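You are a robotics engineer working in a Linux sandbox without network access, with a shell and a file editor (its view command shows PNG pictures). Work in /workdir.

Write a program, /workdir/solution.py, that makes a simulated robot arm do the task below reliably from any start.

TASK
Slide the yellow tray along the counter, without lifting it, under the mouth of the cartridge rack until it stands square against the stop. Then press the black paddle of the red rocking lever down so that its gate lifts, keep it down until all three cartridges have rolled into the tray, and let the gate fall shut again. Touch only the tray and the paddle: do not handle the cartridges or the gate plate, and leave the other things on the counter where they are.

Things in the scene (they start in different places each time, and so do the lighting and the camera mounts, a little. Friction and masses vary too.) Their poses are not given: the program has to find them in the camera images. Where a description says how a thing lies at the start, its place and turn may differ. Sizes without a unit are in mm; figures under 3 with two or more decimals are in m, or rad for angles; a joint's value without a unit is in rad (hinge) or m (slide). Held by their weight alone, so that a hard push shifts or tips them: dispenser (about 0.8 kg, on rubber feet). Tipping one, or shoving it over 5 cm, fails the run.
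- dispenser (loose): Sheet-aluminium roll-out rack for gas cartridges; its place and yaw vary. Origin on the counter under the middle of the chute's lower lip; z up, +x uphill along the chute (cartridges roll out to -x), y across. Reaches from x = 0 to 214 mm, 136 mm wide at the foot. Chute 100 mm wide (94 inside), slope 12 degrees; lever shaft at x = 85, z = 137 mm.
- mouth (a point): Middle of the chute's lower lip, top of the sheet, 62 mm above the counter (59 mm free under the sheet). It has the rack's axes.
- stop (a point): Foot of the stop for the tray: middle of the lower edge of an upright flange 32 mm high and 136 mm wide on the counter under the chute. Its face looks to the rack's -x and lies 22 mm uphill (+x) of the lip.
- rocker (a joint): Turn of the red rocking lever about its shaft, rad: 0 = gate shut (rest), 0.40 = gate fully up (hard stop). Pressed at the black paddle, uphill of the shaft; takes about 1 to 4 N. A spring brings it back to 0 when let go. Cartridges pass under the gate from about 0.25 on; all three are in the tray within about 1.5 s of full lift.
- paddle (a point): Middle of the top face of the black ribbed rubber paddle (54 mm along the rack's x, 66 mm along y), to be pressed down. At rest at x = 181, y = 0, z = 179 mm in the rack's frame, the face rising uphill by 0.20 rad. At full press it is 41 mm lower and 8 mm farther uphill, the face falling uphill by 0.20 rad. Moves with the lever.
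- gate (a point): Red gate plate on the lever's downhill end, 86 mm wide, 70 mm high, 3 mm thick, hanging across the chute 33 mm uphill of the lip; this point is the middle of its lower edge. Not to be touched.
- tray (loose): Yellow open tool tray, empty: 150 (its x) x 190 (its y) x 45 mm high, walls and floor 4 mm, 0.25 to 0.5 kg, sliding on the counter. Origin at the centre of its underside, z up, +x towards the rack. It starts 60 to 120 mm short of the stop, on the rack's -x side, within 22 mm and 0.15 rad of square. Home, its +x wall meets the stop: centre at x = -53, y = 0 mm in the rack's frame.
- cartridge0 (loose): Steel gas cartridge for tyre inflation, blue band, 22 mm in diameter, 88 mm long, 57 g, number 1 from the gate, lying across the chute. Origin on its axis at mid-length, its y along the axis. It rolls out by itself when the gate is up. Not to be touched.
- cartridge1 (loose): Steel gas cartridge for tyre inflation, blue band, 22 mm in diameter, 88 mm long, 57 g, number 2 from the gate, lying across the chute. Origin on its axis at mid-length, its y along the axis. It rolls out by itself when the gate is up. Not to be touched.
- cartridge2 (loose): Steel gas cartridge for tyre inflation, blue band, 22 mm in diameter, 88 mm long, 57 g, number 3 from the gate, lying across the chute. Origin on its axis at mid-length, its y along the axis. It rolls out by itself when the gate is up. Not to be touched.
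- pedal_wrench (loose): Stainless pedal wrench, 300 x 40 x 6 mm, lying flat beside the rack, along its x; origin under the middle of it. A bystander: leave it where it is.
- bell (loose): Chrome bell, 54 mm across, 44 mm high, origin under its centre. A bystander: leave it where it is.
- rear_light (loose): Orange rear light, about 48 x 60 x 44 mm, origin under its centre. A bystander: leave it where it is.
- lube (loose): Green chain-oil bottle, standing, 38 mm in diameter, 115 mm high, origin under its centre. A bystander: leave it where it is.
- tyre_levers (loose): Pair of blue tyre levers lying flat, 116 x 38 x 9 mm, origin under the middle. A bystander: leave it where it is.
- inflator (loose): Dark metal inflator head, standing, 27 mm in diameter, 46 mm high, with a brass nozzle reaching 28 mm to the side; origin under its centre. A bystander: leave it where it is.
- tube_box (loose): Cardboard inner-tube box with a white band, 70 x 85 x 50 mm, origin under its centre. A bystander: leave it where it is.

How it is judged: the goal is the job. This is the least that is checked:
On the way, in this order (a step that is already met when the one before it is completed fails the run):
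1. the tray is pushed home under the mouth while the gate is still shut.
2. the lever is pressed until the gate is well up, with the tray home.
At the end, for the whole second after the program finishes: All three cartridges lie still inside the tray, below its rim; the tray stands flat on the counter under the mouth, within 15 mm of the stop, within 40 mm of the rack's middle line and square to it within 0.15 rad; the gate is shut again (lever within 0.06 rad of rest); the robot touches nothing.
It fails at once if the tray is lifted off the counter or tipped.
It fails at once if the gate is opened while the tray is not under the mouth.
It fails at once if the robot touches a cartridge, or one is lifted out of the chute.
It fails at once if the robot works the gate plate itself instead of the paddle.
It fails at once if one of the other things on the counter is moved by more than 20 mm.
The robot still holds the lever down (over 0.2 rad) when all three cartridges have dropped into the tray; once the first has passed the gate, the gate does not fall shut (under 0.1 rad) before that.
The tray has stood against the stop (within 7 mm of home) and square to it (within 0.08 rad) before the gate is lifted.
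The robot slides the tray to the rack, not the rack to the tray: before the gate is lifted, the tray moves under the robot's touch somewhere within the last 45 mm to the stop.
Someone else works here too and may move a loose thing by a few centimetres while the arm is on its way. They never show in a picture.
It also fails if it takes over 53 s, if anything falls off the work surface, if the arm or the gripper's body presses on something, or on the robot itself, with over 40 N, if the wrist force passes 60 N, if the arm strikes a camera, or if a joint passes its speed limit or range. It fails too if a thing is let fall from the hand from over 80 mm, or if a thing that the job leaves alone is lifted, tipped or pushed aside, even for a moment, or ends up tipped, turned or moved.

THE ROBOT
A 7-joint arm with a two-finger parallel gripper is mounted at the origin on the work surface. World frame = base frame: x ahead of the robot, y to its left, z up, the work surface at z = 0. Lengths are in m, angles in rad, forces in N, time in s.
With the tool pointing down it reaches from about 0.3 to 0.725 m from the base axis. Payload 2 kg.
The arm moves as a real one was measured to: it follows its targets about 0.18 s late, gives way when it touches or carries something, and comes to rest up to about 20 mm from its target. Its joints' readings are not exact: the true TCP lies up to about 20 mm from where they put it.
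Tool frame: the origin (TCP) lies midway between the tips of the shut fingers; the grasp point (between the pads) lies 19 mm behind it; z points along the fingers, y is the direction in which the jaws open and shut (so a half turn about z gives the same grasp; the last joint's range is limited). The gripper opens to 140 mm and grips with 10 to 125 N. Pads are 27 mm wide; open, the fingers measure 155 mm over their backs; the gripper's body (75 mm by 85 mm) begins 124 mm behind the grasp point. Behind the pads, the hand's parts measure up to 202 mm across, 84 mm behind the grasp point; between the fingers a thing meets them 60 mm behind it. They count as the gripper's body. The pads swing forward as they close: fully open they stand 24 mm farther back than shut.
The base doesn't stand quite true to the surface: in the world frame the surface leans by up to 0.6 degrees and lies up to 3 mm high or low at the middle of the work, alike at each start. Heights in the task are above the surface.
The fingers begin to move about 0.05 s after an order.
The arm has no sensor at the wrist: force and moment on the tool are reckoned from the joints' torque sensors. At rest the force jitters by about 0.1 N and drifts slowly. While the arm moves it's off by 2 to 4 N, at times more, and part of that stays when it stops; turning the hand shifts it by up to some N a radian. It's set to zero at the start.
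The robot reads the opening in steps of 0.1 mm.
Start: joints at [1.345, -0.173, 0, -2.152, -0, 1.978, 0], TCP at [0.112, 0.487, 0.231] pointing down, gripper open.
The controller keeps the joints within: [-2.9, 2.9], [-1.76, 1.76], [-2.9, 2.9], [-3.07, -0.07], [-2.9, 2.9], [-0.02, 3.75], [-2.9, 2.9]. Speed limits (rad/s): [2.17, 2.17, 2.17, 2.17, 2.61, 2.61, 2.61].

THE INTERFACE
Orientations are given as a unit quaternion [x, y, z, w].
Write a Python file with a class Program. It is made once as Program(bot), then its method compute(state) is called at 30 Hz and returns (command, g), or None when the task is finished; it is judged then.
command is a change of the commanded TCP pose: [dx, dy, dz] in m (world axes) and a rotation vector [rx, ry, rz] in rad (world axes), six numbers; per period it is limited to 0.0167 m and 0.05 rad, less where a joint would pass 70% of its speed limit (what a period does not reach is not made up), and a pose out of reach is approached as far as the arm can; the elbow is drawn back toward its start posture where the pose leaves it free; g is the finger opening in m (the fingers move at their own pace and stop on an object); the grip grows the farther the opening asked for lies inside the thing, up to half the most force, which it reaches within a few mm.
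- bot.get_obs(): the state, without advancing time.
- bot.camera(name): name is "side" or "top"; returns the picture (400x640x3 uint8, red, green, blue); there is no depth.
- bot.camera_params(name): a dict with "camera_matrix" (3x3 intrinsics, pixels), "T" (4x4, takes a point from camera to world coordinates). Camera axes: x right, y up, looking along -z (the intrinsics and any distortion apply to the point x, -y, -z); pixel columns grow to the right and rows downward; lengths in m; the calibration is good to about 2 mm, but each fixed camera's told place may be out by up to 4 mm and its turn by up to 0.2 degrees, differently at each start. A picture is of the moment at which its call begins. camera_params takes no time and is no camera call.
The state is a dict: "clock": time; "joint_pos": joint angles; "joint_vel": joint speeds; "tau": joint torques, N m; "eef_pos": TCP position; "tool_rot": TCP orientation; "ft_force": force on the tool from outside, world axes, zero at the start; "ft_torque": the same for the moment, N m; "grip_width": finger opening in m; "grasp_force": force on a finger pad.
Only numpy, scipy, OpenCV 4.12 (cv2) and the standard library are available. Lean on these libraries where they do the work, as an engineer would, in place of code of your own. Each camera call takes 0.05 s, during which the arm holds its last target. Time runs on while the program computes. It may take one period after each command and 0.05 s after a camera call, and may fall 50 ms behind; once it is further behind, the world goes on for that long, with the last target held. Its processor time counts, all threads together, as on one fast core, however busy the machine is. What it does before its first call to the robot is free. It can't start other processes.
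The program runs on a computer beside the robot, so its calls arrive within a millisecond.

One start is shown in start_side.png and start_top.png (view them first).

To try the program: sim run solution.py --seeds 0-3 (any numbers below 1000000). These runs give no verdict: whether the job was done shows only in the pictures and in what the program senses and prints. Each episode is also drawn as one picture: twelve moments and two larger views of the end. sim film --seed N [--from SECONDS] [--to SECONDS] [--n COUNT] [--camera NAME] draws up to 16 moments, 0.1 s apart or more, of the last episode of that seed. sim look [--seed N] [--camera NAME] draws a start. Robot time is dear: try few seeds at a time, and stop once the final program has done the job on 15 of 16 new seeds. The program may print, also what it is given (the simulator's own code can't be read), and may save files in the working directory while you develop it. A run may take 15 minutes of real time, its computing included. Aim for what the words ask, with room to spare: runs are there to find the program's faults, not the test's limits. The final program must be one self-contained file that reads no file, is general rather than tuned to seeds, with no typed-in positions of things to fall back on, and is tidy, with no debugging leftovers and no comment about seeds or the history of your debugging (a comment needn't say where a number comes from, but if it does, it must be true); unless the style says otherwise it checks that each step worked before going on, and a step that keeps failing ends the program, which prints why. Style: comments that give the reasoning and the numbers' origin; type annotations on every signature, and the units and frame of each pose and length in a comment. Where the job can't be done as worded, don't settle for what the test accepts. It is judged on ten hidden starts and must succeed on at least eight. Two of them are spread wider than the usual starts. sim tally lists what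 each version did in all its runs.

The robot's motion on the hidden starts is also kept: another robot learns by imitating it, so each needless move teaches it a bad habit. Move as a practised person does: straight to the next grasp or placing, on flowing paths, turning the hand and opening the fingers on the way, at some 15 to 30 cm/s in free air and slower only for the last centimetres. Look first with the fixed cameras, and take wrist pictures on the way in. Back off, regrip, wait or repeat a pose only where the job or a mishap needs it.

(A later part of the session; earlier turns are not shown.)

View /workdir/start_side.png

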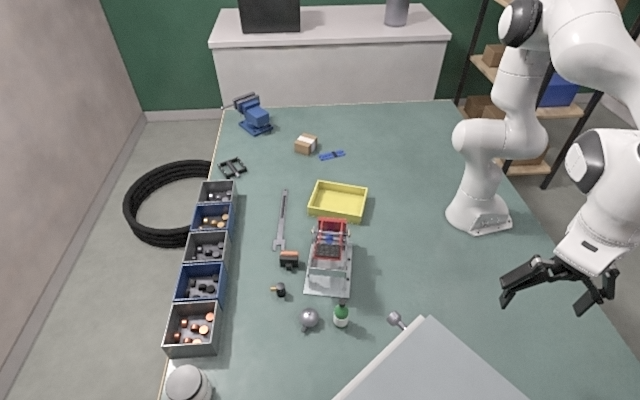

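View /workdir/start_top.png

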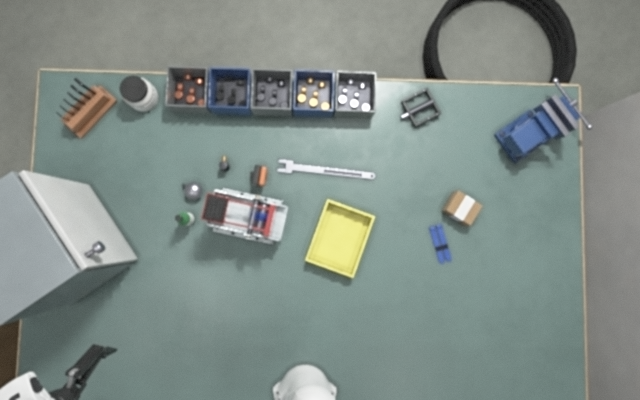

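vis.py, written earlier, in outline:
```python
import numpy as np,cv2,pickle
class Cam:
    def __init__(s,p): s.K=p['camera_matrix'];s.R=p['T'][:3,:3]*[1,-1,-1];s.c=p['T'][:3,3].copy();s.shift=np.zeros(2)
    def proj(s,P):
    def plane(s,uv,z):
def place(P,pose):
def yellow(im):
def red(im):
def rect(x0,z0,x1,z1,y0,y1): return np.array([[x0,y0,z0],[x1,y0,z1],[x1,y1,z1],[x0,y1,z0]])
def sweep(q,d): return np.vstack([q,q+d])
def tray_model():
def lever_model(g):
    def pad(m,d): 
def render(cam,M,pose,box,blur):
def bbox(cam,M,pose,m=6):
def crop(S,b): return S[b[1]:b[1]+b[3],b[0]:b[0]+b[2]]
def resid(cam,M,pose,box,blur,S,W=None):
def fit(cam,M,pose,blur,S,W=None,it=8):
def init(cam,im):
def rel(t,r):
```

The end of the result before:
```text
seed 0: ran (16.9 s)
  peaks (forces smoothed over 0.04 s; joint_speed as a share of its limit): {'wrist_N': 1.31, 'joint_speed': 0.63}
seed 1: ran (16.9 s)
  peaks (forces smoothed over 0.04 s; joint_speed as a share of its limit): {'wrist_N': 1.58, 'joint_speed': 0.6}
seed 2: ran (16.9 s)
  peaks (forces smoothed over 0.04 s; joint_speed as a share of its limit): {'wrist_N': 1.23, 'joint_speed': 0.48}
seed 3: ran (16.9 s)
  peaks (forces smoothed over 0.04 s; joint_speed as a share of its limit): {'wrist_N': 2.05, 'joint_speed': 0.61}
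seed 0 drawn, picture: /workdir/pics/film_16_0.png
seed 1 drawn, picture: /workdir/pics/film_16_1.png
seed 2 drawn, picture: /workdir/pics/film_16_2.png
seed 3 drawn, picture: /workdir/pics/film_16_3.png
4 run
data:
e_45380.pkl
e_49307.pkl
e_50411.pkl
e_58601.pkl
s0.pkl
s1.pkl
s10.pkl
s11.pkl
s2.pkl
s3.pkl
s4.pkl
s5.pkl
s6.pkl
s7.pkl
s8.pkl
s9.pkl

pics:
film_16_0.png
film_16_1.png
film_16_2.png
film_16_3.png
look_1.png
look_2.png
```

```bash
cd /workdir; cat > a1.py <<'E'
from vis import *
import glob
from scipy.spatial.transform import Rotation as Rot
np.set_printoptions(precision=1,suppress=True,linewidth=170)
rows=[]
for f in sorted(glob.glob('data/e_*')):
    d=pickle.load(open(f,'rb'));row=[]
    for n,st,im in [d['pics'][i] for i in (2,3,4,5,10,11)]:
        c=Cam(d['par'][n]);R=Rot.from_quat(st['tool_rot']);u=c.proj(st['eef_pos']-[0,0,-.03]).astype(int);x0,y0=u-45
        z=cv2.resize(im[y0:y0+90,x0:x0+90,::-1],None,fx=4,fy=4,interpolation=cv2.INTER_CUBIC);w=st['grip_width']
        for sy in(-1,1):
          for sx in(-1,1):
            p=(c.proj(st['eef_pos']+R.apply([sx*.0135,sy*w/2,-.012*(w>.05)]))-[x0,y0]+.5)*4;cv2.circle(z,tuple(p.astype(int).tolist()),2,(0,0,255),-1)
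        row.append(z)
    rows.append(np.hstack(row))
cv2.imwrite('z.png',np.vstack(rows))
for st,p,q in d['log'][::6]:
    print('%.2f'%st['clock'],p*1000,(st['eef_pos']-p)*1000,(Rot.from_quat(st['tool_rot'])*Rot.from_quat(q).inv()).as_rotvec()*1000,st['ft_force'],st['grip_width'])
E
python3 a1.py
```

View /workdir/z.png

View /workdir/pics/film_16_0.png

```text
0.00 [112.  486.9 229. ] [-0.1  0.2 -0. ] [-0.1  0.  -0. ] [0. 0. 0.] 0.139932
0.30 [117.5 479.8 231. ] [-5.6  7.2 -2. ] [-3.2  0.4 -1.9] [-0.2  0.1 -0.1] 0.1104
0.50 [130.6 462.9 235.5] [-16.5  23.3  -6.7] [-10.6   2.1 -10.8] [-1.  -0.7  0.1] 0.109986
0.70 [150.2 437.2 241.9] [-23.5  39.  -11.7] [-19.1   6.9 -19.2] [-0.4 -1.1 -2. ] 0.109986
0.90 [175.2 403.8 249.3] [-26.2  50.9 -12.3] [-19.5   9.4 -24. ] [-0.9 -0.5 -3.5] 0.109986
1.10 [204.4 363.7 256.6] [-27.5  59.4 -10.7] [-18.    7.9 -27.2] [-1.5  0.  -1.7] 0.109986
1.30 [236.8 318.  263.2] [-28.7  63.9  -8.4] [-21.7   8.1 -29.7] [-0.1  1.3 -2.3] 0.109986
1.50 [271.3 267.7 268. ] [-29.1  66.3  -5.7] [-24.4   9.1 -31.8] [-1.5 -1.1 -1.6] 0.109986
1.70 [306.8 213.9 270.4] [-29.2  67.3  -2.6] [-24.3  10.1 -33.3] [-1.9  0.  -1.5] 0.109986
1.90 [342.5 157.7 270. ] [-29.5  67.5   0.7] [-20.9   9.6 -34. ] [-0.8 -0.3 -2.3] 0.109986
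2.10 [377.4 100.  266.4] [-30.9  67.1   2.8] [-15.5   8.2 -33.7] [-1.1 -1.  -2.5] 0.109986
2.30 [410.9  42.  259.5] [-38.4  66.4   2.9] [ -8.3  12.6 -29.9] [-1.5 -0.7 -1.3] 0.109986
2.50 [442.5 -15.3 249.5] [-44.2  66.    8.8] [  3.6  10.7 -25.5] [-0.4  0.  -1.6] 0.109986
2.70 [471.5 -70.9 236.8] [-45.9  63.8  12.6] [  5.1   8.7 -20.9] [-1.4 -1.4 -3.3] 0.109986
2.90 [ 497.7 -123.6  221.9] [-45.9  65.5  15. ] [ 24.4   8.1 -21.2] [ 0.6 -1.4 -1. ] 0.109986
3.10 [ 520.8 -172.5  205.7] [-43.   66.7  16.6] [ 59.9  -6.  -32.2] [-0.1 -2.3 -1.6] 0.109986
3.30 [ 540.5 -216.4  189.2] [-35.3  69.6  31.2] [ 61.9 -46.5 -45.2] [-1.3 -1.  -2.4] 0.109986
3.50 [ 556.9 -254.4  173.4] [-25.4  62.1  42.3] [  7.7 -48.6 -39.7] [ 0.8 -1.9 -0. ] 0.109986
3.70 [ 569.7 -285.4  159.5] [-21.9  52.6  24.3] [-22.7 -13.7 -31.6] [-1.4 -1.  -2.7] 0.109986
3.90 [ 578.8 -308.3  148.7] [-22.1  39.1   9.6] [-24.5   6.6 -29.9] [-0.4 -0.9 -2.3] 0.109986
4.10 [ 584.2 -322.1  141.9] [-18.5  27.2   4.6] [-16.8   8.  -30.4] [-1.9 -1.2  0.2] 0.109986
4.30 [ 585.7 -325.8  140. ] [-9.7 17.8  0.4] [ -2.3  -3.6 -27.2] [-0.9 -0.7 -1. ] 0.109986
4.50 [ 585.7 -325.8  140. ] [-6.5 12.1 -3.4] [  1.9  -6.8 -11.8] [-2.6 -1.5 -0. ] 0.109986
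4.70 [ 585.7 -325.8  140. ] [-6.2 11.4 -4.8] [ 3.1 -3.8  4. ] [-2.5 -0.6 -0.1] 0.109986
4.90 [ 585.7 -325.8  140. ] [-6.5 11.7 -6.6] [6.  3.1 9.3] [-2.5  0.2 -0.1] 0.109986
5.20 [ 585.7 -325.8  136.1] [-7.8 12.4 -2.2] [13.   7.6 11.3] [-1.2 -0.1 -1.6] 0.109986
5.40 [ 585.7 -325.8  119.3] [-8.9 13.1 13.8] [15.6 10.9 13.5] [-0.9 -0.4 -1.6] 0.109986
5.60 [ 585.7 -325.8   96. ] [-7.1 12.6 28.5] [13.9  7.1 14. ] [ 0.7 -0.5 -0.9] 0.109986
5.80 [ 585.7 -325.8   74. ] [-7.1 12.6 29.3] [14.1  6.7 10.4] [ 1.2 -1.6 -0.5] 0.109986
6.00 [ 585.7 -325.8   61. ] [-7.6 13.3 17.7] [15.3 10.2  7.2] [-0.2  0.1 -1.9] 0.109986
6.20 [ 585.7 -325.8   60. ] [-8.1 13.9  3.1] [17.  12.1  8.6] [ 0.2  0.1 -1. ] 0.109986
6.40 [ 585.7 -325.8   60. ] [-8.2 13.6  0.4] [18.1 10.5 13. ] [ 0.2 -0.   0.1] 0.109986
6.60 [ 585.7 -325.8   60. ] [-8.2 13.3 -0.6] [18.6 10.1 13.6] [0.2 0.4 1.1] 0.109986
6.80 [ 585.7 -325.8   60.4] [-8.  13.4 -1.7] [19.  10.3 13.7] [-0.1  0.3  1.2] 0.109986
7.10 [ 585.7 -325.8   73.5] [ -8.1  13.4 -15.2] [20.1 10.5 13.5] [-0.6 -0.2  0.8] 0.109986
7.30 [ 585.7 -325.8   88.5] [ -6.5  12.5 -24. ] [15.1  6.3 11.4] [-1.2 -0.6 -2.2] 0.109986
7.50 [ 585.7 -325.1   90. ] [ -2.    8.8 -10.5] [ 2.2 -7.8  6.4] [-0.5 -1.6 -2.4] 0.109986
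7.70 [ 585.7 -321.9   90. ] [-0.6  5.1 -4.1] [ -1.6 -12.6   5.1] [ 0.3 -1.3 -1.3] 0.109986
7.90 [ 585.8 -316.4   90. ] [ 0.   1.8 -4. ] [  0.2 -11.2   5.9] [ 0.2 -1.8 -1.7] 0.109986
8.10 [ 585.9 -309.2   90. ] [ 1.6 -0.9 -4.1] [ 3.2 -9.   7.2] [-0.3 -1.8 -1.4] 0.109986
8.30 [ 586.  -300.7   90. ] [ 1.4 -1.6 -4.6] [ 9.6 -3.3  9.4] [-0.1 -2.2 -1.9] 0.109986
8.50 [ 586.1 -291.4   90. ] [-0.4 -0.8 -3.5] [17.4  3.6 12. ] [-1.1 -1.6 -3. ] 0.109986
8.70 [ 586.3 -281.8   90. ] [-1.7 -0.1 -2. ] [22.9  7.4 13.3] [-0.2 -0.5 -2.2] 0.109986
8.90 [ 586.4 -272.4   90. ] [-1.8  0.1 -1.7] [25.1  7.1 12.9] [-0.9 -0.2 -2.1] 0.109986
9.10 [ 586.5 -263.8   90. ] [-2.   0.9 -1.6] [27.3  6.8 12.5] [-0.3 -0.4 -2. ] 0.109986
9.30 [ 586.6 -256.3   90. ] [-2.3  2.2 -1.4] [29.3  6.5 12.1] [-1.6 -0.6 -1.3] 0.109986
9.50 [ 586.7 -250.5   90. ] [-2.7  4.  -1.1] [30.5  6.4 11.7] [-0.9 -1.5 -1.2] 0.109986
9.70 [ 586.7 -246.8   90. ] [-3.1  6.6 -1. ] [30.7  6.8 11.8] [-0.8 -1.1 -1. ] 0.109986
9.90 [ 586.7 -245.8   90. ] [-3.5  9.6 -0.9] [30.6  7.3 12. ] [-0.5 -1.2 -1.2] 0.109986
10.10 [ 586.7 -245.8   90. ] [-4.  11.1 -0.9] [30.2  7.7 12.1] [-0.2 -0.6 -0.9] 0.109986
10.30 [ 586.7 -245.8   90. ] [-4.2 11.1 -1. ] [29.4  8.1 12.1] [-0.4 -1.2 -0.8] 0.109986
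10.50 [ 586.7 -245.8   90. ] [-4.2 11.2 -1.1] [28.8  8.4 12.3] [-0.8 -1.  -0.8] 0.109986
10.80 [ 586.7 -242.7   94.6] [-4.   8.2 -5.7] [30.9  8.8 12.2] [-0.6 -0.9 -1.3] 0.10005
11.00 [ 586.4 -227.2  116.3] [ -2.8  -5.3 -24.8] [43.4  8.4  9.3] [-0.6 -1.5 -2.3] 0.050094
11.20 [ 585.8 -201.1  150.1] [  2.3 -20.7 -41.9] [54.6  1.7  3.9] [-0.1 -1.8 -3.1] 0.00138
11.40 [ 585.2 -166.5  189. ] [ 10.5 -31.4 -47.4] [ 55.9 -10.5  -0.2] [-1.1 -2.1 -3.2] 0.0
11.60 [ 584.3 -125.9  226.4] [ 13.  -35.  -42.5] [ 61.2 -12.    0.7] [-0.9 -1.  -1.7] 0.0
11.80 [583.5 -81.5 256.9] [ 12.1 -36.3 -32.2] [ 65.7 -10.8   1.8] [-0.2 -1.8 -2.3] 0.0
12.00 [582.5 -35.8 277. ] [ 10.3 -35.4 -19.8] [67.9 -9.4  2.6] [-1.1 -1.2 -2.4] 0.0
12.20 [581.7   8.9 285.6] [  8.6 -32.5  -7.2] [67.6 -8.   3.6] [-0.7 -0.5 -1.5] 0.0
12.40 [580.8  50.3 283.7] [  6.3 -27.5   3.8] [65.2 -4.1  4.9] [-0.7 -2.1  0.1] 0.0
12.60 [580.1  86.1 274.6] [  0.9 -21.1  11.6] [59.8  9.   6.6] [ 0.5 -0.6 -1.9] 0.0
12.80 [579.6 113.8 262.6] [ -7.9 -14.3  16.8] [47.4 23.5  7.5] [-2.1 -0.6 -0.1] 0.0
13.00 [579.2 131.2 253. ] [-11.6  -5.   16.6] [33.4 24.5  8.3] [-1.3 -0.7 -2.7] 0.0
13.20 [579.1 136.  250. ] [-12.3   7.9   8.3] [20.1 26.3 10.7] [-0.2 -0.5 -1.9] 0.0
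13.40 [579.1 136.  250. ] [-12.4  14.8   2.7] [14.6 28.8 13. ] [-0.2 -0.3 -3.3] 0.0
13.60 [579.1 136.  250. ] [-11.6  12.6   2.3] [12.6 28.6  9.1] [ 0.2 -0.1 -3.5] 0.0
13.80 [579.1 136.  250. ] [-11.3  11.4   2. ] [10.7 28.3  7.3] [-0.3  0.3 -2.3] 0.0
14.10 [579.1 136.  248.5] [-11.2  11.4   3.2] [ 8.3 27.9  7.6] [-0.2  0.7 -2.3] 0.0
14.30 [579.1 136.  242.2] [-10.7  11.1   9.4] [ 7.5 26.7  7.1] [-0.3  0.6 -2.4] 0.0
14.50 [579.1 136.  233.5] [-9.9 10.9 14.5] [ 6.6 24.   6.4] [-0.9  0.4 -2. ] 0.0
14.70 [579.1 136.  225.3] [-9.8 10.8 14. ] [ 5.8 24.   6.2] [-2.3  1.1 -2.3] 0.0
14.90 [579.1 136.  220.4] [-9.8 10.7  9.6] [ 5.  24.9  5.9] [-1.8 -0.6 -2.2] 0.0
15.10 [579.1 136.  220. ] [-10.   10.4   4.4] [ 3.8 25.8  5.5] [-2.  -1.9 -2.5] 0.0
15.30 [579.1 136.  220. ] [-10.   10.1   3.5] [ 2.6 25.7  5.3] [-1.4 -1.5 -1.7] 0.0
```

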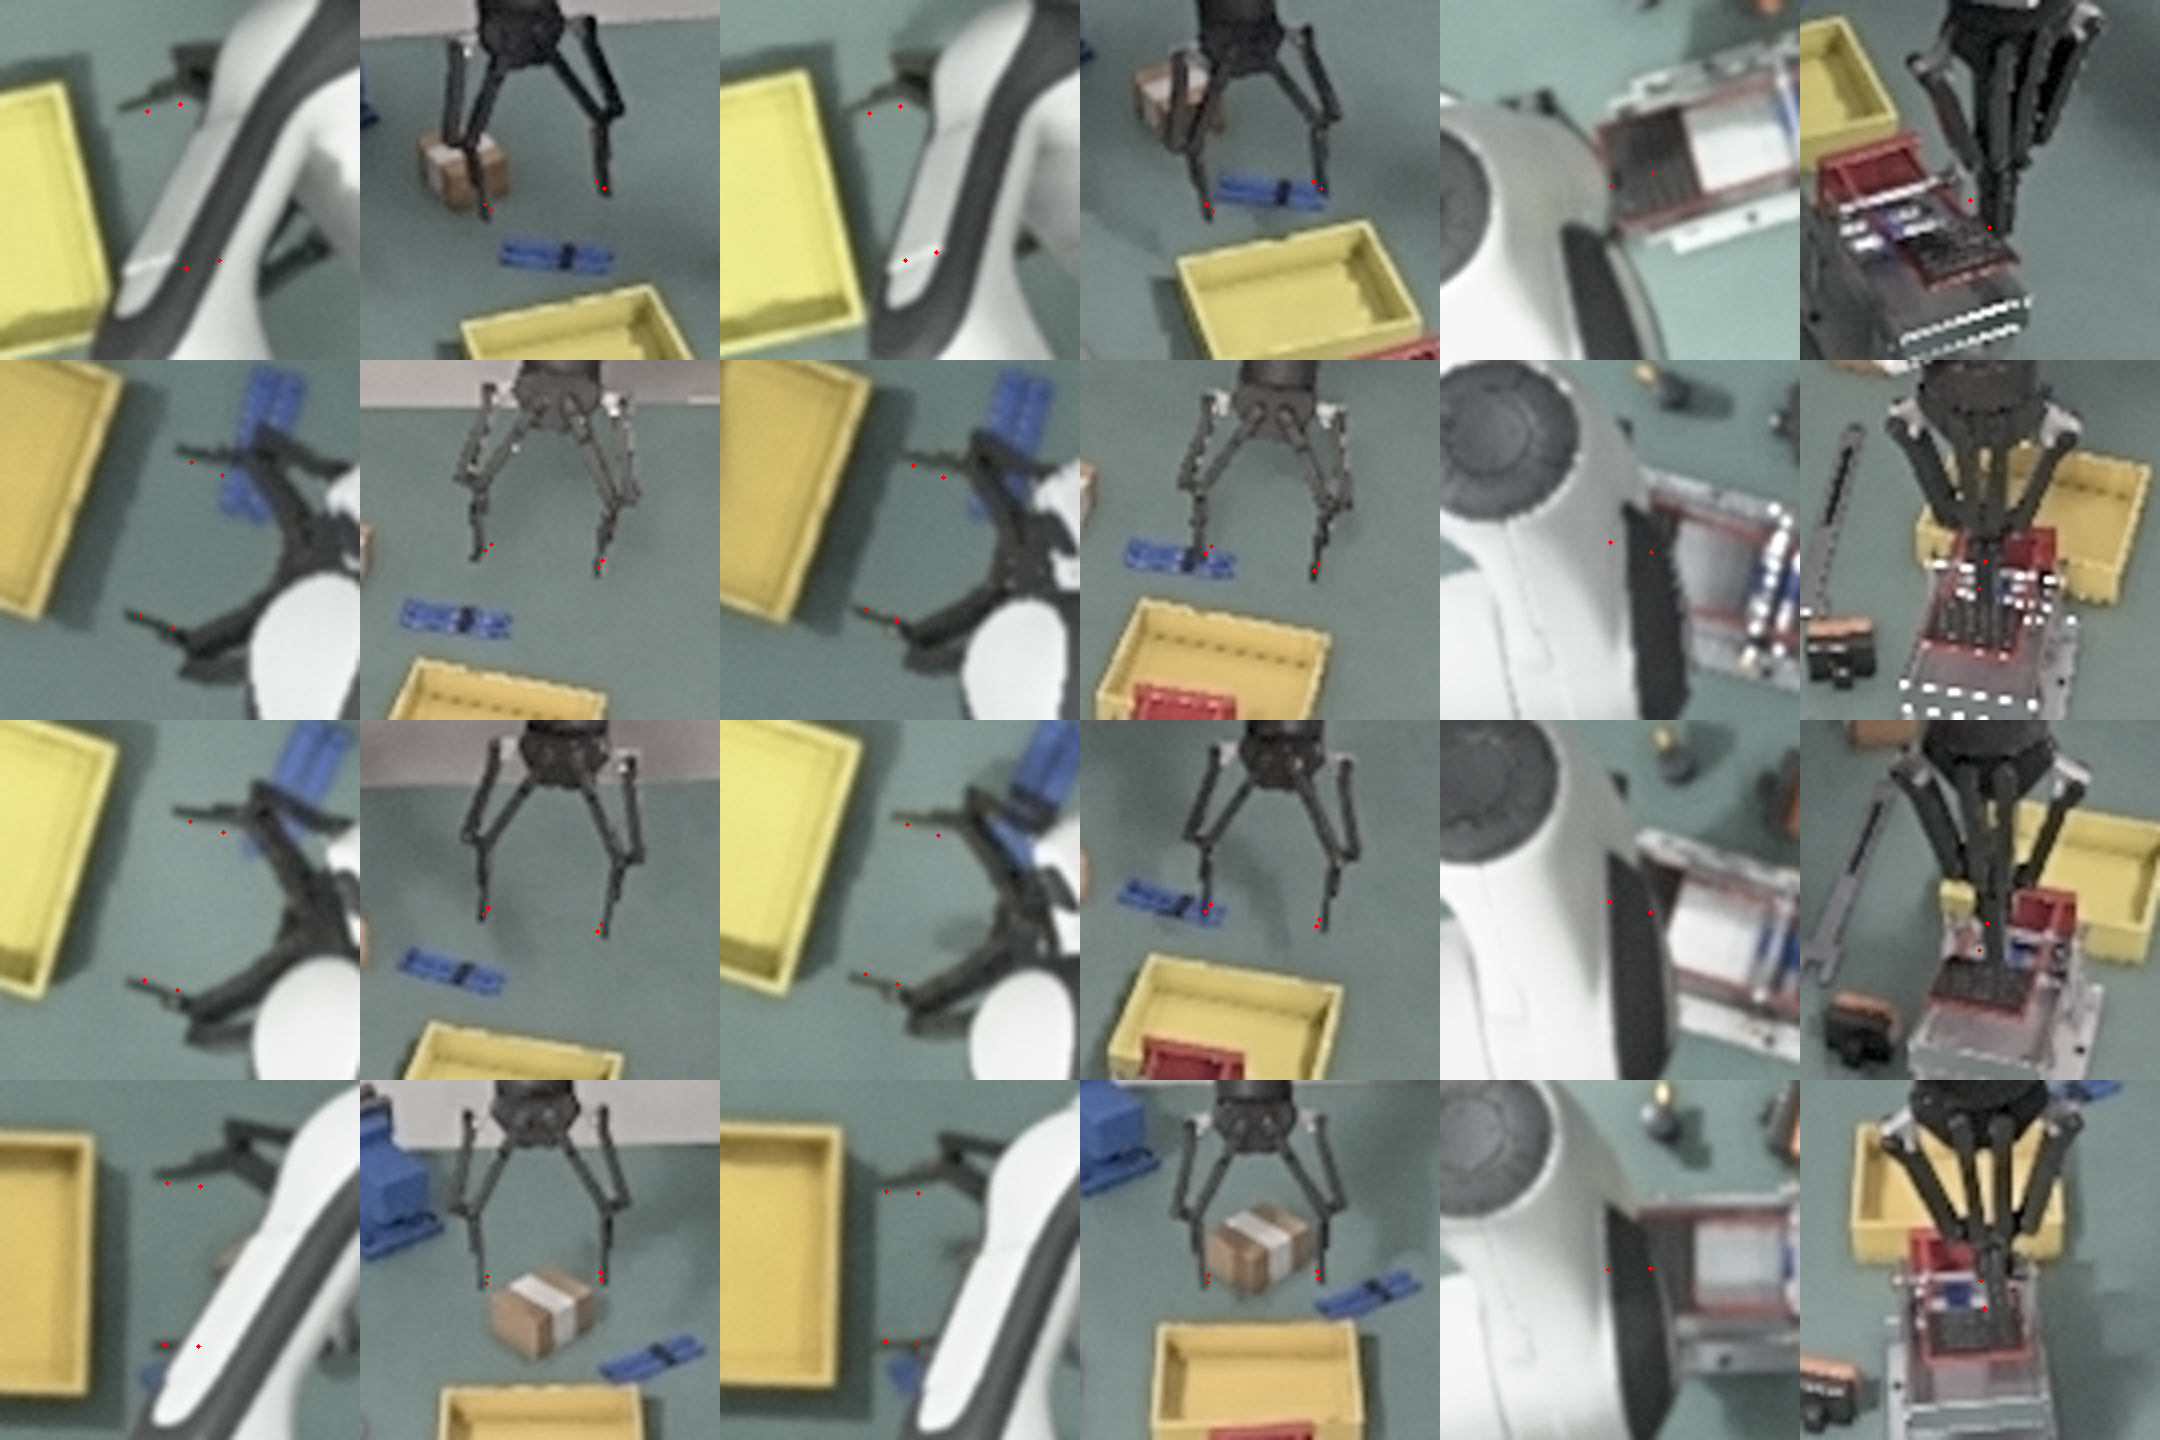

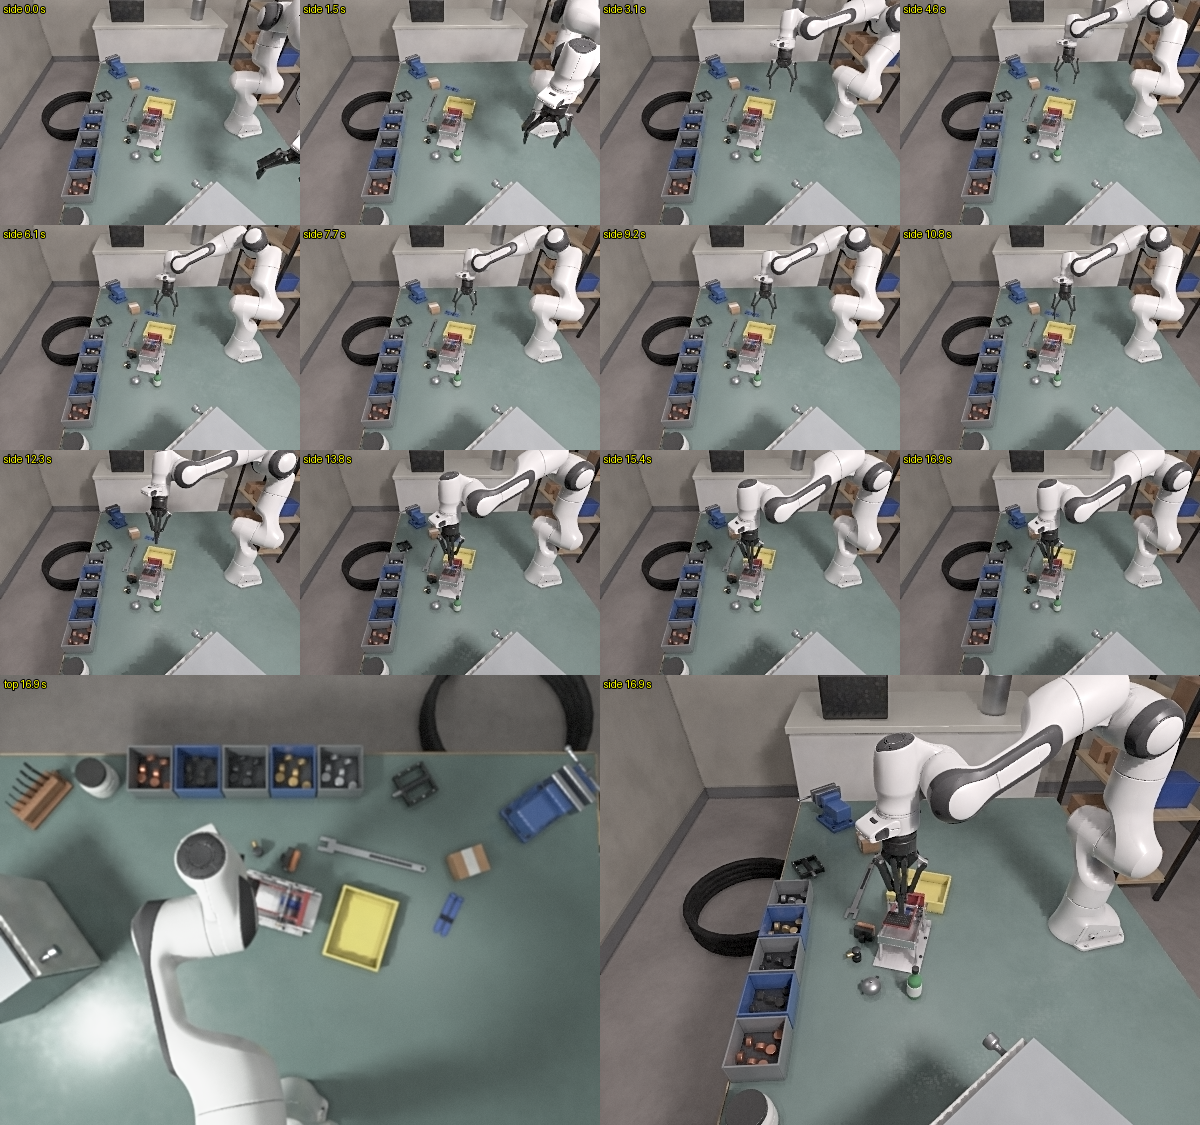

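```bash
cd /workdir; cat > a2.py <<'E'
from vis import *
import glob
from scipy.spatial.transform import Rotation as Rot
np.set_printoptions(precision=1,suppress=True,linewidth=190)
for f in sorted(glob.glob('data/e_*')):
  d=pickle.load(open(f,'rb'));print(f);L=d['log']
  P=np.array([p for _,p,_ in L]);T=np.array([s['clock'] for s,_,_ in L])
  for i in list(range(0,130,10))+list(range(130,len(L),22)):
    st,p,q=L[i];pd=np.array([np.interp(st['clock']-.2,T,P[:,k]) for k in range(3)])
    print('%.2f'%st['clock'],(st['eef_pos']-pd)*1000,np.degrees(st['joint_pos']).round().astype(int),st['joint_vel'],st['ft_force'])
E
python3 a2.py
```

```text
data/e_45380.pkl
0.00 [-0.1  0.1 -0. ] [  77  -10    0 -123    0  113    0] [-0. -0.  0.  0.  0.  0.  0.] [0. 0. 0.]
0.43 [-2.1  3.3 -1.1] [  77  -10    0 -123    0  113    0] [-0. -0. -0. -0.  0. -0. -0.] [-0.7  0.8  0. ]
0.77 [-3.  14.4 -5.5] [  76  -12   -2 -125    0  113   -3] [-0.1 -0.3 -0.1 -0.2  0.  -0.  -0.3] [-0.7  2.2 -1.5]
1.10 [ 1.3 19.  -3.4] [  74  -19   -5 -130   -1  113  -10] [-0.2 -0.4 -0.2 -0.3 -0.1 -0.1 -0.4] [ 0.8  0.7 -0.7]
1.43 [ 4.3 17.  -1.4] [  69  -28  -10 -136   -3  112  -19] [-0.3 -0.5 -0.3 -0.3 -0.1 -0.1 -0.6] [-0.2  2.4 -0.2]
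1.77 [ 6.1 13.2 -0.1] [  63  -36  -17 -140   -6  109  -32] [-0.4 -0.4 -0.4 -0.2 -0.2 -0.1 -0.7] [-0.2  1.1 -1.1]
2.10 [5.6 9.9 0.5] [  55  -41  -25 -142   -9  108  -48] [-0.4 -0.1 -0.4  0.  -0.1 -0.  -0.9] [ 0.6  1.4 -1.5]
2.43 [-4.1  8.9 -3.6] [  48  -41  -34 -141  -11  108  -65] [-0.3  0.1 -0.5  0.1 -0.   0.  -0.9] [-0.1  2.3 -0.5]
2.77 [-13.    7.3  -0.6] [  43  -37  -44 -136  -11  108  -83] [-0.1  0.4 -0.6  0.4  0.1  0.  -1. ] [ 0.3  1.5 -0.5]
3.10 [-18.5  12.2   0.8] [  43  -25  -56 -128   -4  108 -103] [ 0.   0.8 -0.7  0.4  0.6  0.  -1.2] [-0.1  2.  -1. ]
3.43 [-13.4  19.    5.8] [  43   -5  -69 -119   15  107 -128] [-0.5  1.3 -0.1  0.5  1.2 -0.3 -1.3] [ 0.8  1.5 -1.7]
3.77 [-4.1 13.6 12.2] [  24   16  -59 -108   28  101 -143] [-1.   0.8  0.7  0.5  0.3 -0.2 -0.5] [ 0.9  4.3 -2.3]
4.10 [-9.   5.8 -4.3] [   9   26  -48  -99   31   99 -149] [-0.6  0.3  0.5  0.4  0.  -0.1 -0.1] [ 1.3  2.5 -3.1]
4.43 [-3.4  5.  -4.9] [   0   28  -41  -94   31   98 -149] [-0.3  0.   0.3  0.1 -0.1 -0.   0. ] [-0.6  1.  -2.4]
5.27 [-4.1  4.9 -6.8] [ -11   27  -29  -93   26   98 -148] [-0.1 -0.   0.1 -0.  -0.1 -0.   0. ] [1.3 1.9 0.5]
6.00 [-3.8  7.   3.8] [ -18   29  -19  -96   24  105 -147] [-0.2  0.1  0.2 -0.1 -0.   0.2  0. ] [-1.1  0.8 -0.4]
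6.73 [-4.6  6.6 -3.5] [ -24   30  -12  -96   21  108 -147] [-0.1 -0.   0.1 -0.  -0.1  0.   0. ] [ 0.3  2.1 -0.5]
7.57 [ 2.3  2.2 -9.1] [ -27   27   -8  -96   19  108 -144] [-0.1 -0.1  0.1 -0.  -0.  -0.   0. ] [-0.   1.7 -0. ]
8.30 [ 5.8  0.1 -6.9] [ -29   26   -4  -97   17  108 -143] [-0.  -0.1  0.1 -0.1 -0.   0.   0. ] [ 1.4 -0.1  0.3]
9.03 [ 1.9  3.9 -3.2] [ -30   23   -1 -103   17  109 -141] [-0.  -0.1  0.1 -0.1 -0.   0.1  0. ] [ 1.1  0.7 -1.4]
9.77 [ 0.3  4.4 -2.7] [ -30   20    1 -107   17  111 -139] [ 0.  -0.   0.  -0.1  0.   0.   0. ] [1.  1.4 0.8]
10.50 [-0.4  5.8 -2.6] [ -30   19    1 -108   17  112 -139] [-0. -0.  0.  0. -0.  0.  0.] [ 1.1  0.5 -0.2]
11.33 [ 12.8  -3.6 -11.9] [ -29   13    4 -111   16  111 -135] [ 0.1 -0.5  0.1 -0.2 -0.  -0.1  0.3] [ 2.2  0.2 -1.1]
12.07 [13.7  5.  -0.4] [ -20  -12   11 -120   14  104 -117] [ 0.3 -0.5  0.2 -0.2 -0.  -0.1  0.5] [ 2.  -0.3  0.9]
12.80 [-3.4  8.1  3.3] [  -7  -21   20 -126   12  104  -97] [ 0.3 -0.   0.2 -0.1 -0.1  0.2  0.4] [ 0.5  1.8 -0.8]
13.53 [-9.   5.2  3. ] [   2  -21   21 -129    9  108  -87] [ 0.1  0.  -0.1 -0.  -0.1  0.   0. ] [2.4 2.  1.2]
14.37 [-7.8  4.1  4.1] [   7  -20   16 -129    7  109  -86] [ 0.1  0.  -0.1 -0.  -0.   0.1  0. ] [1.  2.7 0.4]
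15.10 [-7.8  3.9  3. ] [  12  -19   13 -132    6  113  -85] [ 0.1  0.  -0.1 -0.  -0.   0.   0. ] [0.8 1.  0.5]
data/e_49307.pkl
0.00 [-0.1  0.1 -0. ] [  77  -10    0 -123    0  113    0] [ 0.  0.  0. -0.  0.  0.  0.] [0. 0. 0.]
0.43 [-1.8  3.4 -1.1] [  77  -10    0 -123    0  113    0] [ 0. -0. -0. -0. -0.  0.  0.] [-0. -0. -0.]
0.77 [-3.4 14.9 -5.6] [  76  -12   -1 -125    0  113   -1] [-0.1 -0.3 -0.1 -0.2 -0.   0.  -0.2] [-0.   0.  -0.7]
1.10 [ 0.8 19.8 -3.3] [  74  -20   -4 -131   -1  113   -5] [-0.2 -0.5 -0.2 -0.4 -0.1 -0.1 -0.3] [-1.3 -0.9  0.4]
1.43 [ 3.7 18.2 -0.9] [  70  -30   -8 -138   -3  111  -11] [-0.3 -0.6 -0.2 -0.4 -0.2 -0.1 -0.4] [ 0.8 -1.3 -0.8]
1.77 [ 5.9 14.8  0.9] [  63  -41  -13 -144   -7  108  -19] [-0.4 -0.6 -0.3 -0.3 -0.2 -0.2 -0.5] [-0.4 -0.5 -2.3]
2.10 [ 6.4 11.   2. ] [  54  -51  -19 -149  -11  106  -31] [-0.5 -0.4 -0.4 -0.2 -0.2 -0.1 -0.7] [-1.  -0.7 -0.7]
2.43 [4.9 8.5 2.3] [  43  -55  -28 -150  -15  105  -45] [-0.6 -0.1 -0.5 -0.  -0.2 -0.  -0.8] [-0.5 -0.6 -1.3]
2.77 [-9.7  9.6 -0.7] [  34  -55  -36 -150  -17  106  -59] [-0.4  0.1 -0.5  0.1 -0.1  0.2 -0.7] [ 0.7  0.4 -0.3]
3.10 [-10.9  13.6   1.8] [  28  -49  -46 -146  -18  110  -73] [-0.1  0.5 -0.5  0.3 -0.   0.2 -0.7] [ 0.7 -1.3 -0. ]
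3.43 [-11.3  13.5   0.7] [  28  -39  -56 -140  -14  114  -87] [ 0.   0.6 -0.5  0.3  0.3  0.2 -0.7] [ 0.4 -1.3 -0.4]
3.77 [-12.7  14.7  -0.2] [  32  -28  -68 -134   -6  117 -101] [ 0.4  0.6 -0.7  0.3  0.5  0.1 -0.7] [-0.9 -0.6  1.1]
4.10 [-12.4  12.8  -4.9] [  45  -18  -86 -128    2  117 -111] [ 0.9  0.3 -1.   0.3  0.1  0.  -0.2] [ 1.7 -1.8 -0.1]
4.43 [-8.5  6.7 -1.8] [  54  -17  -96 -124    2  117 -112] [ 0.1 -0.1 -0.1  0.  -0.1  0.   0. ] [2.4 0.2 1.5]
5.27 [-9.8  2.8 -3.7] [  54  -21  -96 -124   -2  117 -110] [ 0.  -0.   0.   0.  -0.1 -0.   0. ] [ 2.4 -0.4  1.6]
6.00 [-10.7  -1.2   6.3] [  62  -27 -104 -126  -10  124 -106] [ 0.2 -0.2 -0.2 -0.1 -0.2  0.2  0.1] [-0.3 -0.4  0.4]
6.73 [-10.2   1.7  -0.2] [  64  -32 -106 -127  -15  126 -104] [ 0.  -0.   0.  -0.  -0.1  0.   0. ] [ 0.9 -1.6 -0.7]
7.57 [ 1.1 -0.2 -6.9] [  60  -33 -101 -126  -16  125 -102] [-0.1  0.   0.1  0.  -0.  -0.   0. ] [-1.7 -0.6 -0.3]
8.30 [ 0.9 -5.4 -2.1] [  60  -33 -100 -127  -16  124 -101] [ 0.  -0.   0.1 -0.  -0.  -0.   0.1] [-0.9 -1.  -0.6]
9.03 [-3.7 -0.6 -0.1] [  60  -33  -97 -129  -15  125  -98] [-0.   0.   0.1 -0.1  0.   0.   0. ] [ 0.  -1.8 -1.3]
9.77 [-4.5  0.2  0.8] [  60  -31  -95 -131  -13  127  -97] [-0.   0.   0.  -0.   0.1  0.  -0. ] [-0.8 -1.8  0.9]
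10.50 [-5.1  0.5  1. ] [  60  -29  -94 -132  -11  127  -97] [-0.  0. -0. -0.  0.  0. -0.] [-0.7 -2.4 -1.2]
11.33 [ 7.2 -0.5  1.9] [  52  -27  -81 -132   -8  125  -95] [-0.6  0.1  1.  -0.   0.1 -0.3  0.3] [-0.1 -4.  -0.5]
12.07 [-1.1  2.1 -2.1] [  38  -23  -46 -126   -5  113  -78] [-0.1  0.2  0.6  0.3  0.1 -0.2  0.4] [ 1.2 -1.9 -0.9]
12.80 [-4.8  0.6 -1.7] [  36  -10  -27 -116   -2  110  -67] [-0.   0.3  0.3  0.2  0.  -0.   0.2] [-0.7 -1.3 -0.5]
13.53 [-5.6 -2.8 -4.9] [  32   -2  -19 -112   -1  110  -64] [-0.1  0.   0.1  0.   0.   0.   0. ] [-1.5 -1.4  0.7]
14.37 [-4.8 -3.6 -1.2] [  28   -2  -15 -112   -1  110  -64] [-0.1  0.   0.1  0.   0.  -0.   0. ] [ 0.5 -0.9 -0.4]
15.10 [-3.7 -3.9  1.1] [  25    0  -12 -114   -1  112  -64] [-0.1  0.   0.1 -0.   0.   0.   0. ] [-1.   0.8 -0.2]
data/e_50411.pkl
0.00 [-0.1  0.1 -0. ] [  77  -10    0 -123    0  113    0] [-0. -0. -0. -0.  0.  0.  0.] [0. 0. 0.]
0.43 [-1.8  3.5 -1.1] [  77  -10    0 -123    0  113    0] [ 0. -0. -0. -0. -0. -0.  0.] [-0.6 -0.5 -0. ]
0.77 [-3.3 15.  -5.6] [  76  -12   -1 -125    0  113   -1] [-0.1 -0.3 -0.1 -0.2 -0.   0.  -0.2] [-1.2  2.1 -1.1]
1.10 [ 1.  19.9 -3.2] [  74  -20   -4 -131   -1  113   -5] [-0.2 -0.5 -0.2 -0.4 -0.1 -0.1 -0.3] [-0.8  0.9 -1. ]
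1.43 [ 4.  18.1 -0.9] [  69  -31   -8 -138   -3  111  -12] [-0.3 -0.6 -0.2 -0.4 -0.2 -0.1 -0.4] [-0.9  2.1 -0.4]
1.77 [ 6.1 14.5  1. ] [  63  -42  -14 -144   -7  108  -21] [-0.4 -0.6 -0.3 -0.3 -0.2 -0.2 -0.5] [ 0.   1.8 -2.3]
2.10 [ 6.4 10.7  1.9] [  53  -51  -20 -148  -11  106  -33] [-0.6 -0.4 -0.4 -0.1 -0.2 -0.1 -0.7] [-1.7  0.9 -1.2]
2.43 [3.8 8.2 1.6] [  43  -55  -29 -149  -15  105  -47] [-0.6 -0.  -0.5  0.  -0.2  0.  -0.8] [-0.5  1.2  1.5]
2.77 [-11.1  11.   -0.3] [  34  -54  -38 -148  -17  106  -62] [-0.4  0.2 -0.5  0.2 -0.   0.2 -0.8] [-0.8  1.2 -0.2]
3.10 [-11.3  12.7   1. ] [  29  -46  -49 -143  -17  110  -76] [-0.1  0.5 -0.6  0.3  0.1  0.2 -0.7] [0.3 0.6 0.4]
3.43 [-13.3  13.5   0. ] [  30  -35  -60 -137  -12  114  -91] [ 0.2  0.6 -0.7  0.4  0.4  0.2 -0.8] [-2.   0.3 -0.2]
3.77 [-13.3  17.   -3. ] [  39  -23  -76 -129   -2  116 -106] [ 0.8  0.6 -1.2  0.4  0.6  0.  -0.7] [-0.7 -0.1  0.9]
4.10 [-11.1   8.   -3.8] [  58  -19  -98 -122    0  116 -111] [ 0.6 -0.1 -0.6  0.3 -0.2 -0.  -0. ] [-0.5  1.1  0.5]
4.43 [-9.7  2.6 -1. ] [  62  -23 -103 -119   -5  116 -110] [ 0.  -0.3 -0.   0.1 -0.2 -0.   0.1] [-0.8  1.  -0.8]
5.27 [-4.   1.5 -5.1] [  62  -28 -101 -118  -10  116 -106] [-0.  -0.1  0.  -0.  -0.1  0.   0. ] [-2.  -0.8  1.1]
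6.00 [-10.4  -0.3   6. ] [  66  -35 -107 -120  -17  120 -103] [ 0.1 -0.2 -0.2 -0.1 -0.2  0.2  0.1] [0.  0.9 0.4]
6.73 [-9.9  1.4  0.2] [  68  -38 -108 -121  -21  122 -101] [ 0. -0. -0.  0. -0.  0.  0.] [0.3 1.3 0.6]
7.57 [ 1.9  0.2 -7.2] [  65  -39 -104 -120  -21  121 -100] [-0.1 -0.   0.1  0.   0.  -0.   0. ] [1.  0.9 0.7]
8.30 [ 1.2 -5.1 -2.6] [  65  -39 -103 -121  -21  121  -99] [-0.  -0.   0.1 -0.1 -0.  -0.   0.1] [-0.6 -0.3  1.7]
9.03 [-4.  -1.9 -1.5] [  65  -39 -100 -123  -21  121  -96] [ 0.   0.   0.1 -0.1  0.   0.   0.1] [-1.9 -1.9  0.9]
9.77 [-4.8 -1.  -0.8] [  65  -37  -99 -126  -20  123  -94] [ 0.  0.  0. -0.  0.  0.  0.] [-1.2 -2.1  0.8]
10.50 [-5.2 -0.4 -0.4] [  65  -36  -98 -126  -19  123  -94] [ 0.  0.  0. -0.  0.  0. -0.] [-0.7 -1.8  1.9]
11.33 [9.8 0.2 0.7] [  61  -33  -89 -127  -15  123  -92] [-0.4  0.2  0.8 -0.   0.2 -0.2  0.2] [-1.9 -0.8 -1.3]
12.07 [ 0.2  3.6 -1.7] [  49  -23  -56 -122   -7  112  -77] [-0.1  0.3  0.6  0.2  0.2 -0.2  0.3] [-0.  -0.4 -0.5]
12.80 [-4.9  2.1 -0.8] [  44   -7  -37 -113   -1  109  -67] [-0.1  0.4  0.3  0.2  0.1  0.   0.2] [ 1.2  1.7 -0.7]
13.53 [-5.5 -2.1 -4.9] [  38    1  -27 -109    0  109  -64] [-0.2  0.   0.2  0.   0.   0.   0. ] [-3.1  0.7 -0.3]
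14.37 [-4.6 -2.9 -1.4] [  32    1  -21 -109    0  109  -64] [-0.1  0.   0.1 -0.   0.   0.  -0. ] [-2.4  0.1 -0.3]
15.10 [-3.9 -3.9  1.1] [  27    2  -16 -110    0  111  -64] [-0.1  0.   0.1 -0.   0.   0.  -0. ] [-1.1  0.2 -0. ]
data/e_58601.pkl
0.00 [-0.1  0.2 -0. ] [  77  -10    0 -123    0  113    0] [ 0.  0. -0. -0.  0. -0. -0.] [0. 0. 0.]
0.43 [-2.2  3.6 -1.1] [  77  -10    0 -123    0  113    0] [-0.  0. -0. -0. -0.  0.  0.] [-0.7  0.4  0.1]
0.77 [-3.3 15.  -5.6] [  76  -12   -2 -125    0  113   -3] [-0.1 -0.3 -0.1 -0.2 -0.  -0.  -0.3] [-1.2  0.1 -3.4]
1.10 [ 1.7 19.3 -3.3] [  73  -19   -6 -131   -1  113   -9] [-0.2 -0.5 -0.2 -0.3 -0.1 -0.1 -0.4] [-1.5  0.  -1.7]
1.43 [ 4.9 16.8 -1.2] [  68  -29  -11 -137   -4  111  -19] [-0.3 -0.5 -0.3 -0.3 -0.2 -0.1 -0.6] [-0.2 -0.2 -1.8]
1.77 [ 6.4 12.7 -0. ] [  61  -37  -18 -141   -7  109  -31] [-0.4 -0.3 -0.4 -0.1 -0.2 -0.1 -0.8] [ 0.4 -0.8 -0.6]
2.10 [ 4.   9.4 -0.8] [  52  -41  -27 -142  -10  109  -47] [-0.4 -0.1 -0.5  0.  -0.1 -0.  -0.9] [-1.1 -1.  -2.5]
2.43 [-10.5   9.2  -2.1] [  45  -40  -37 -139  -12  109  -64] [-0.3  0.2 -0.6  0.3 -0.  -0.  -0.9] [ 0.1 -0.8 -2.2]
2.77 [-17.7   9.8   0. ] [  43  -32  -49 -132   -9  109  -83] [ 0.   0.6 -0.7  0.5  0.4  0.1 -1. ] [-0.3 -0.8 -1.1]
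3.10 [-19.9  17.9   0.4] [  44  -14  -64 -122    6  110 -107] [ 0.1  1.2 -0.9  0.5  1.3  0.  -1.4] [-0.1 -2.3 -1.6]
3.43 [-11.1  24.9  26.8] [  32   10  -66 -109   29  103 -129] [-1.2  1.2  0.7  0.8  0.7 -0.4 -0.7] [-1.9 -1.5  0.6]
3.77 [-10.4  19.9   5. ] [  10   27  -52  -94   36   98 -137] [-1.   0.6  0.6  0.7  0.2 -0.2 -0.2] [ 0.5  0.9 -2.4]
4.10 [-13.1  13.4  -2.2] [  -5   35  -41  -83   37   95 -139] [-0.6  0.3  0.5  0.5 -0.  -0.1 -0. ] [-1.9 -1.2  0.2]
4.43 [-6.7 12.8 -2.7] [ -13   39  -34  -76   35   94 -139] [-0.3  0.   0.3  0.2 -0.2 -0.  -0. ] [-2.4 -1.7 -0.8]
5.27 [-8.2 12.4 -5.1] [ -22   38  -22  -74   29   94 -137] [-0.1 -0.   0.1  0.  -0.1  0.   0. ] [-1.3  0.3 -1.9]
6.00 [-7.6 13.3  4.7] [ -27   40  -13  -78   25  101 -136] [-0.1  0.1  0.2 -0.1 -0.1  0.2  0. ] [-0.2  0.1 -1.9]
6.73 [-8.1 13.4 -1.1] [ -31   40   -7  -78   22  104 -135] [-0.1 -0.   0.1 -0.  -0.1  0.   0. ] [0.1 0.5 1.2]
7.57 [-1.2  8.9 -6.9] [ -34   38   -3  -78   19  104 -133] [-0.1 -0.1  0.1  0.  -0.1 -0.   0. ] [ 0.3 -1.8 -1.9]
8.30 [ 1.6  6.9 -4.6] [ -35   38    0  -79   18  104 -132] [-0.  -0.1  0.1 -0.1 -0.  -0.   0. ] [-0.1 -2.2 -1.9]
9.03 [-1.8  9.5 -1.6] [ -35   34    2  -85   17  106 -129] [-0.  -0.1  0.1 -0.1 -0.   0.1  0. ] [-0.  -0.3 -2. ]
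9.77 [-3.1 10.4 -1. ] [ -35   31    4  -89   17  108 -128] [ 0.  -0.   0.  -0.1 -0.   0.   0. ] [-0.4 -1.3 -0.9]
10.50 [-4.2 11.2 -1.1] [ -35   31    5  -90   17  108 -128] [-0.  0.  0.  0. -0.  0.  0.] [-0.8 -1.  -0.8]
11.33 [ 7.3  3.3 -8.8] [ -33   26    6  -93   16  108 -124] [ 0.2 -0.4  0.1 -0.2 -0.1 -0.   0.3] [-0.1 -1.4 -3.8]
12.07 [ 8.8 11.   0.7] [ -22    8   11  -98   11  103 -105] [ 0.3 -0.3  0.2 -0.1 -0.2 -0.1  0.5] [-0.7 -2.9 -2.1]
12.80 [-8.5 13.4  4.9] [  -8    4   16 -100    3  103  -85] [ 0.3  0.   0.1 -0.1 -0.2  0.1  0.4] [-2.1 -0.6 -0.1]
13.53 [-11.9  13.5   2.4] [  -1    6   16 -101   -1  106  -78] [ 0.1 -0.  -0.1  0.   0.  -0.  -0. ] [-0.1  0.1 -2.8]
14.37 [-10.4  11.    4.2] [   3    6   12 -101   -1  106  -78] [ 0.1  0.  -0.1 -0.   0.   0.   0. ] [-0.   0.3 -2.3]
15.10 [-10.   10.4   4. ] [   5    7    9 -104   -1  109  -78] [ 0.1  0.  -0.1 -0.   0.   0.  -0. ] [-2.  -1.9 -2.5]
```

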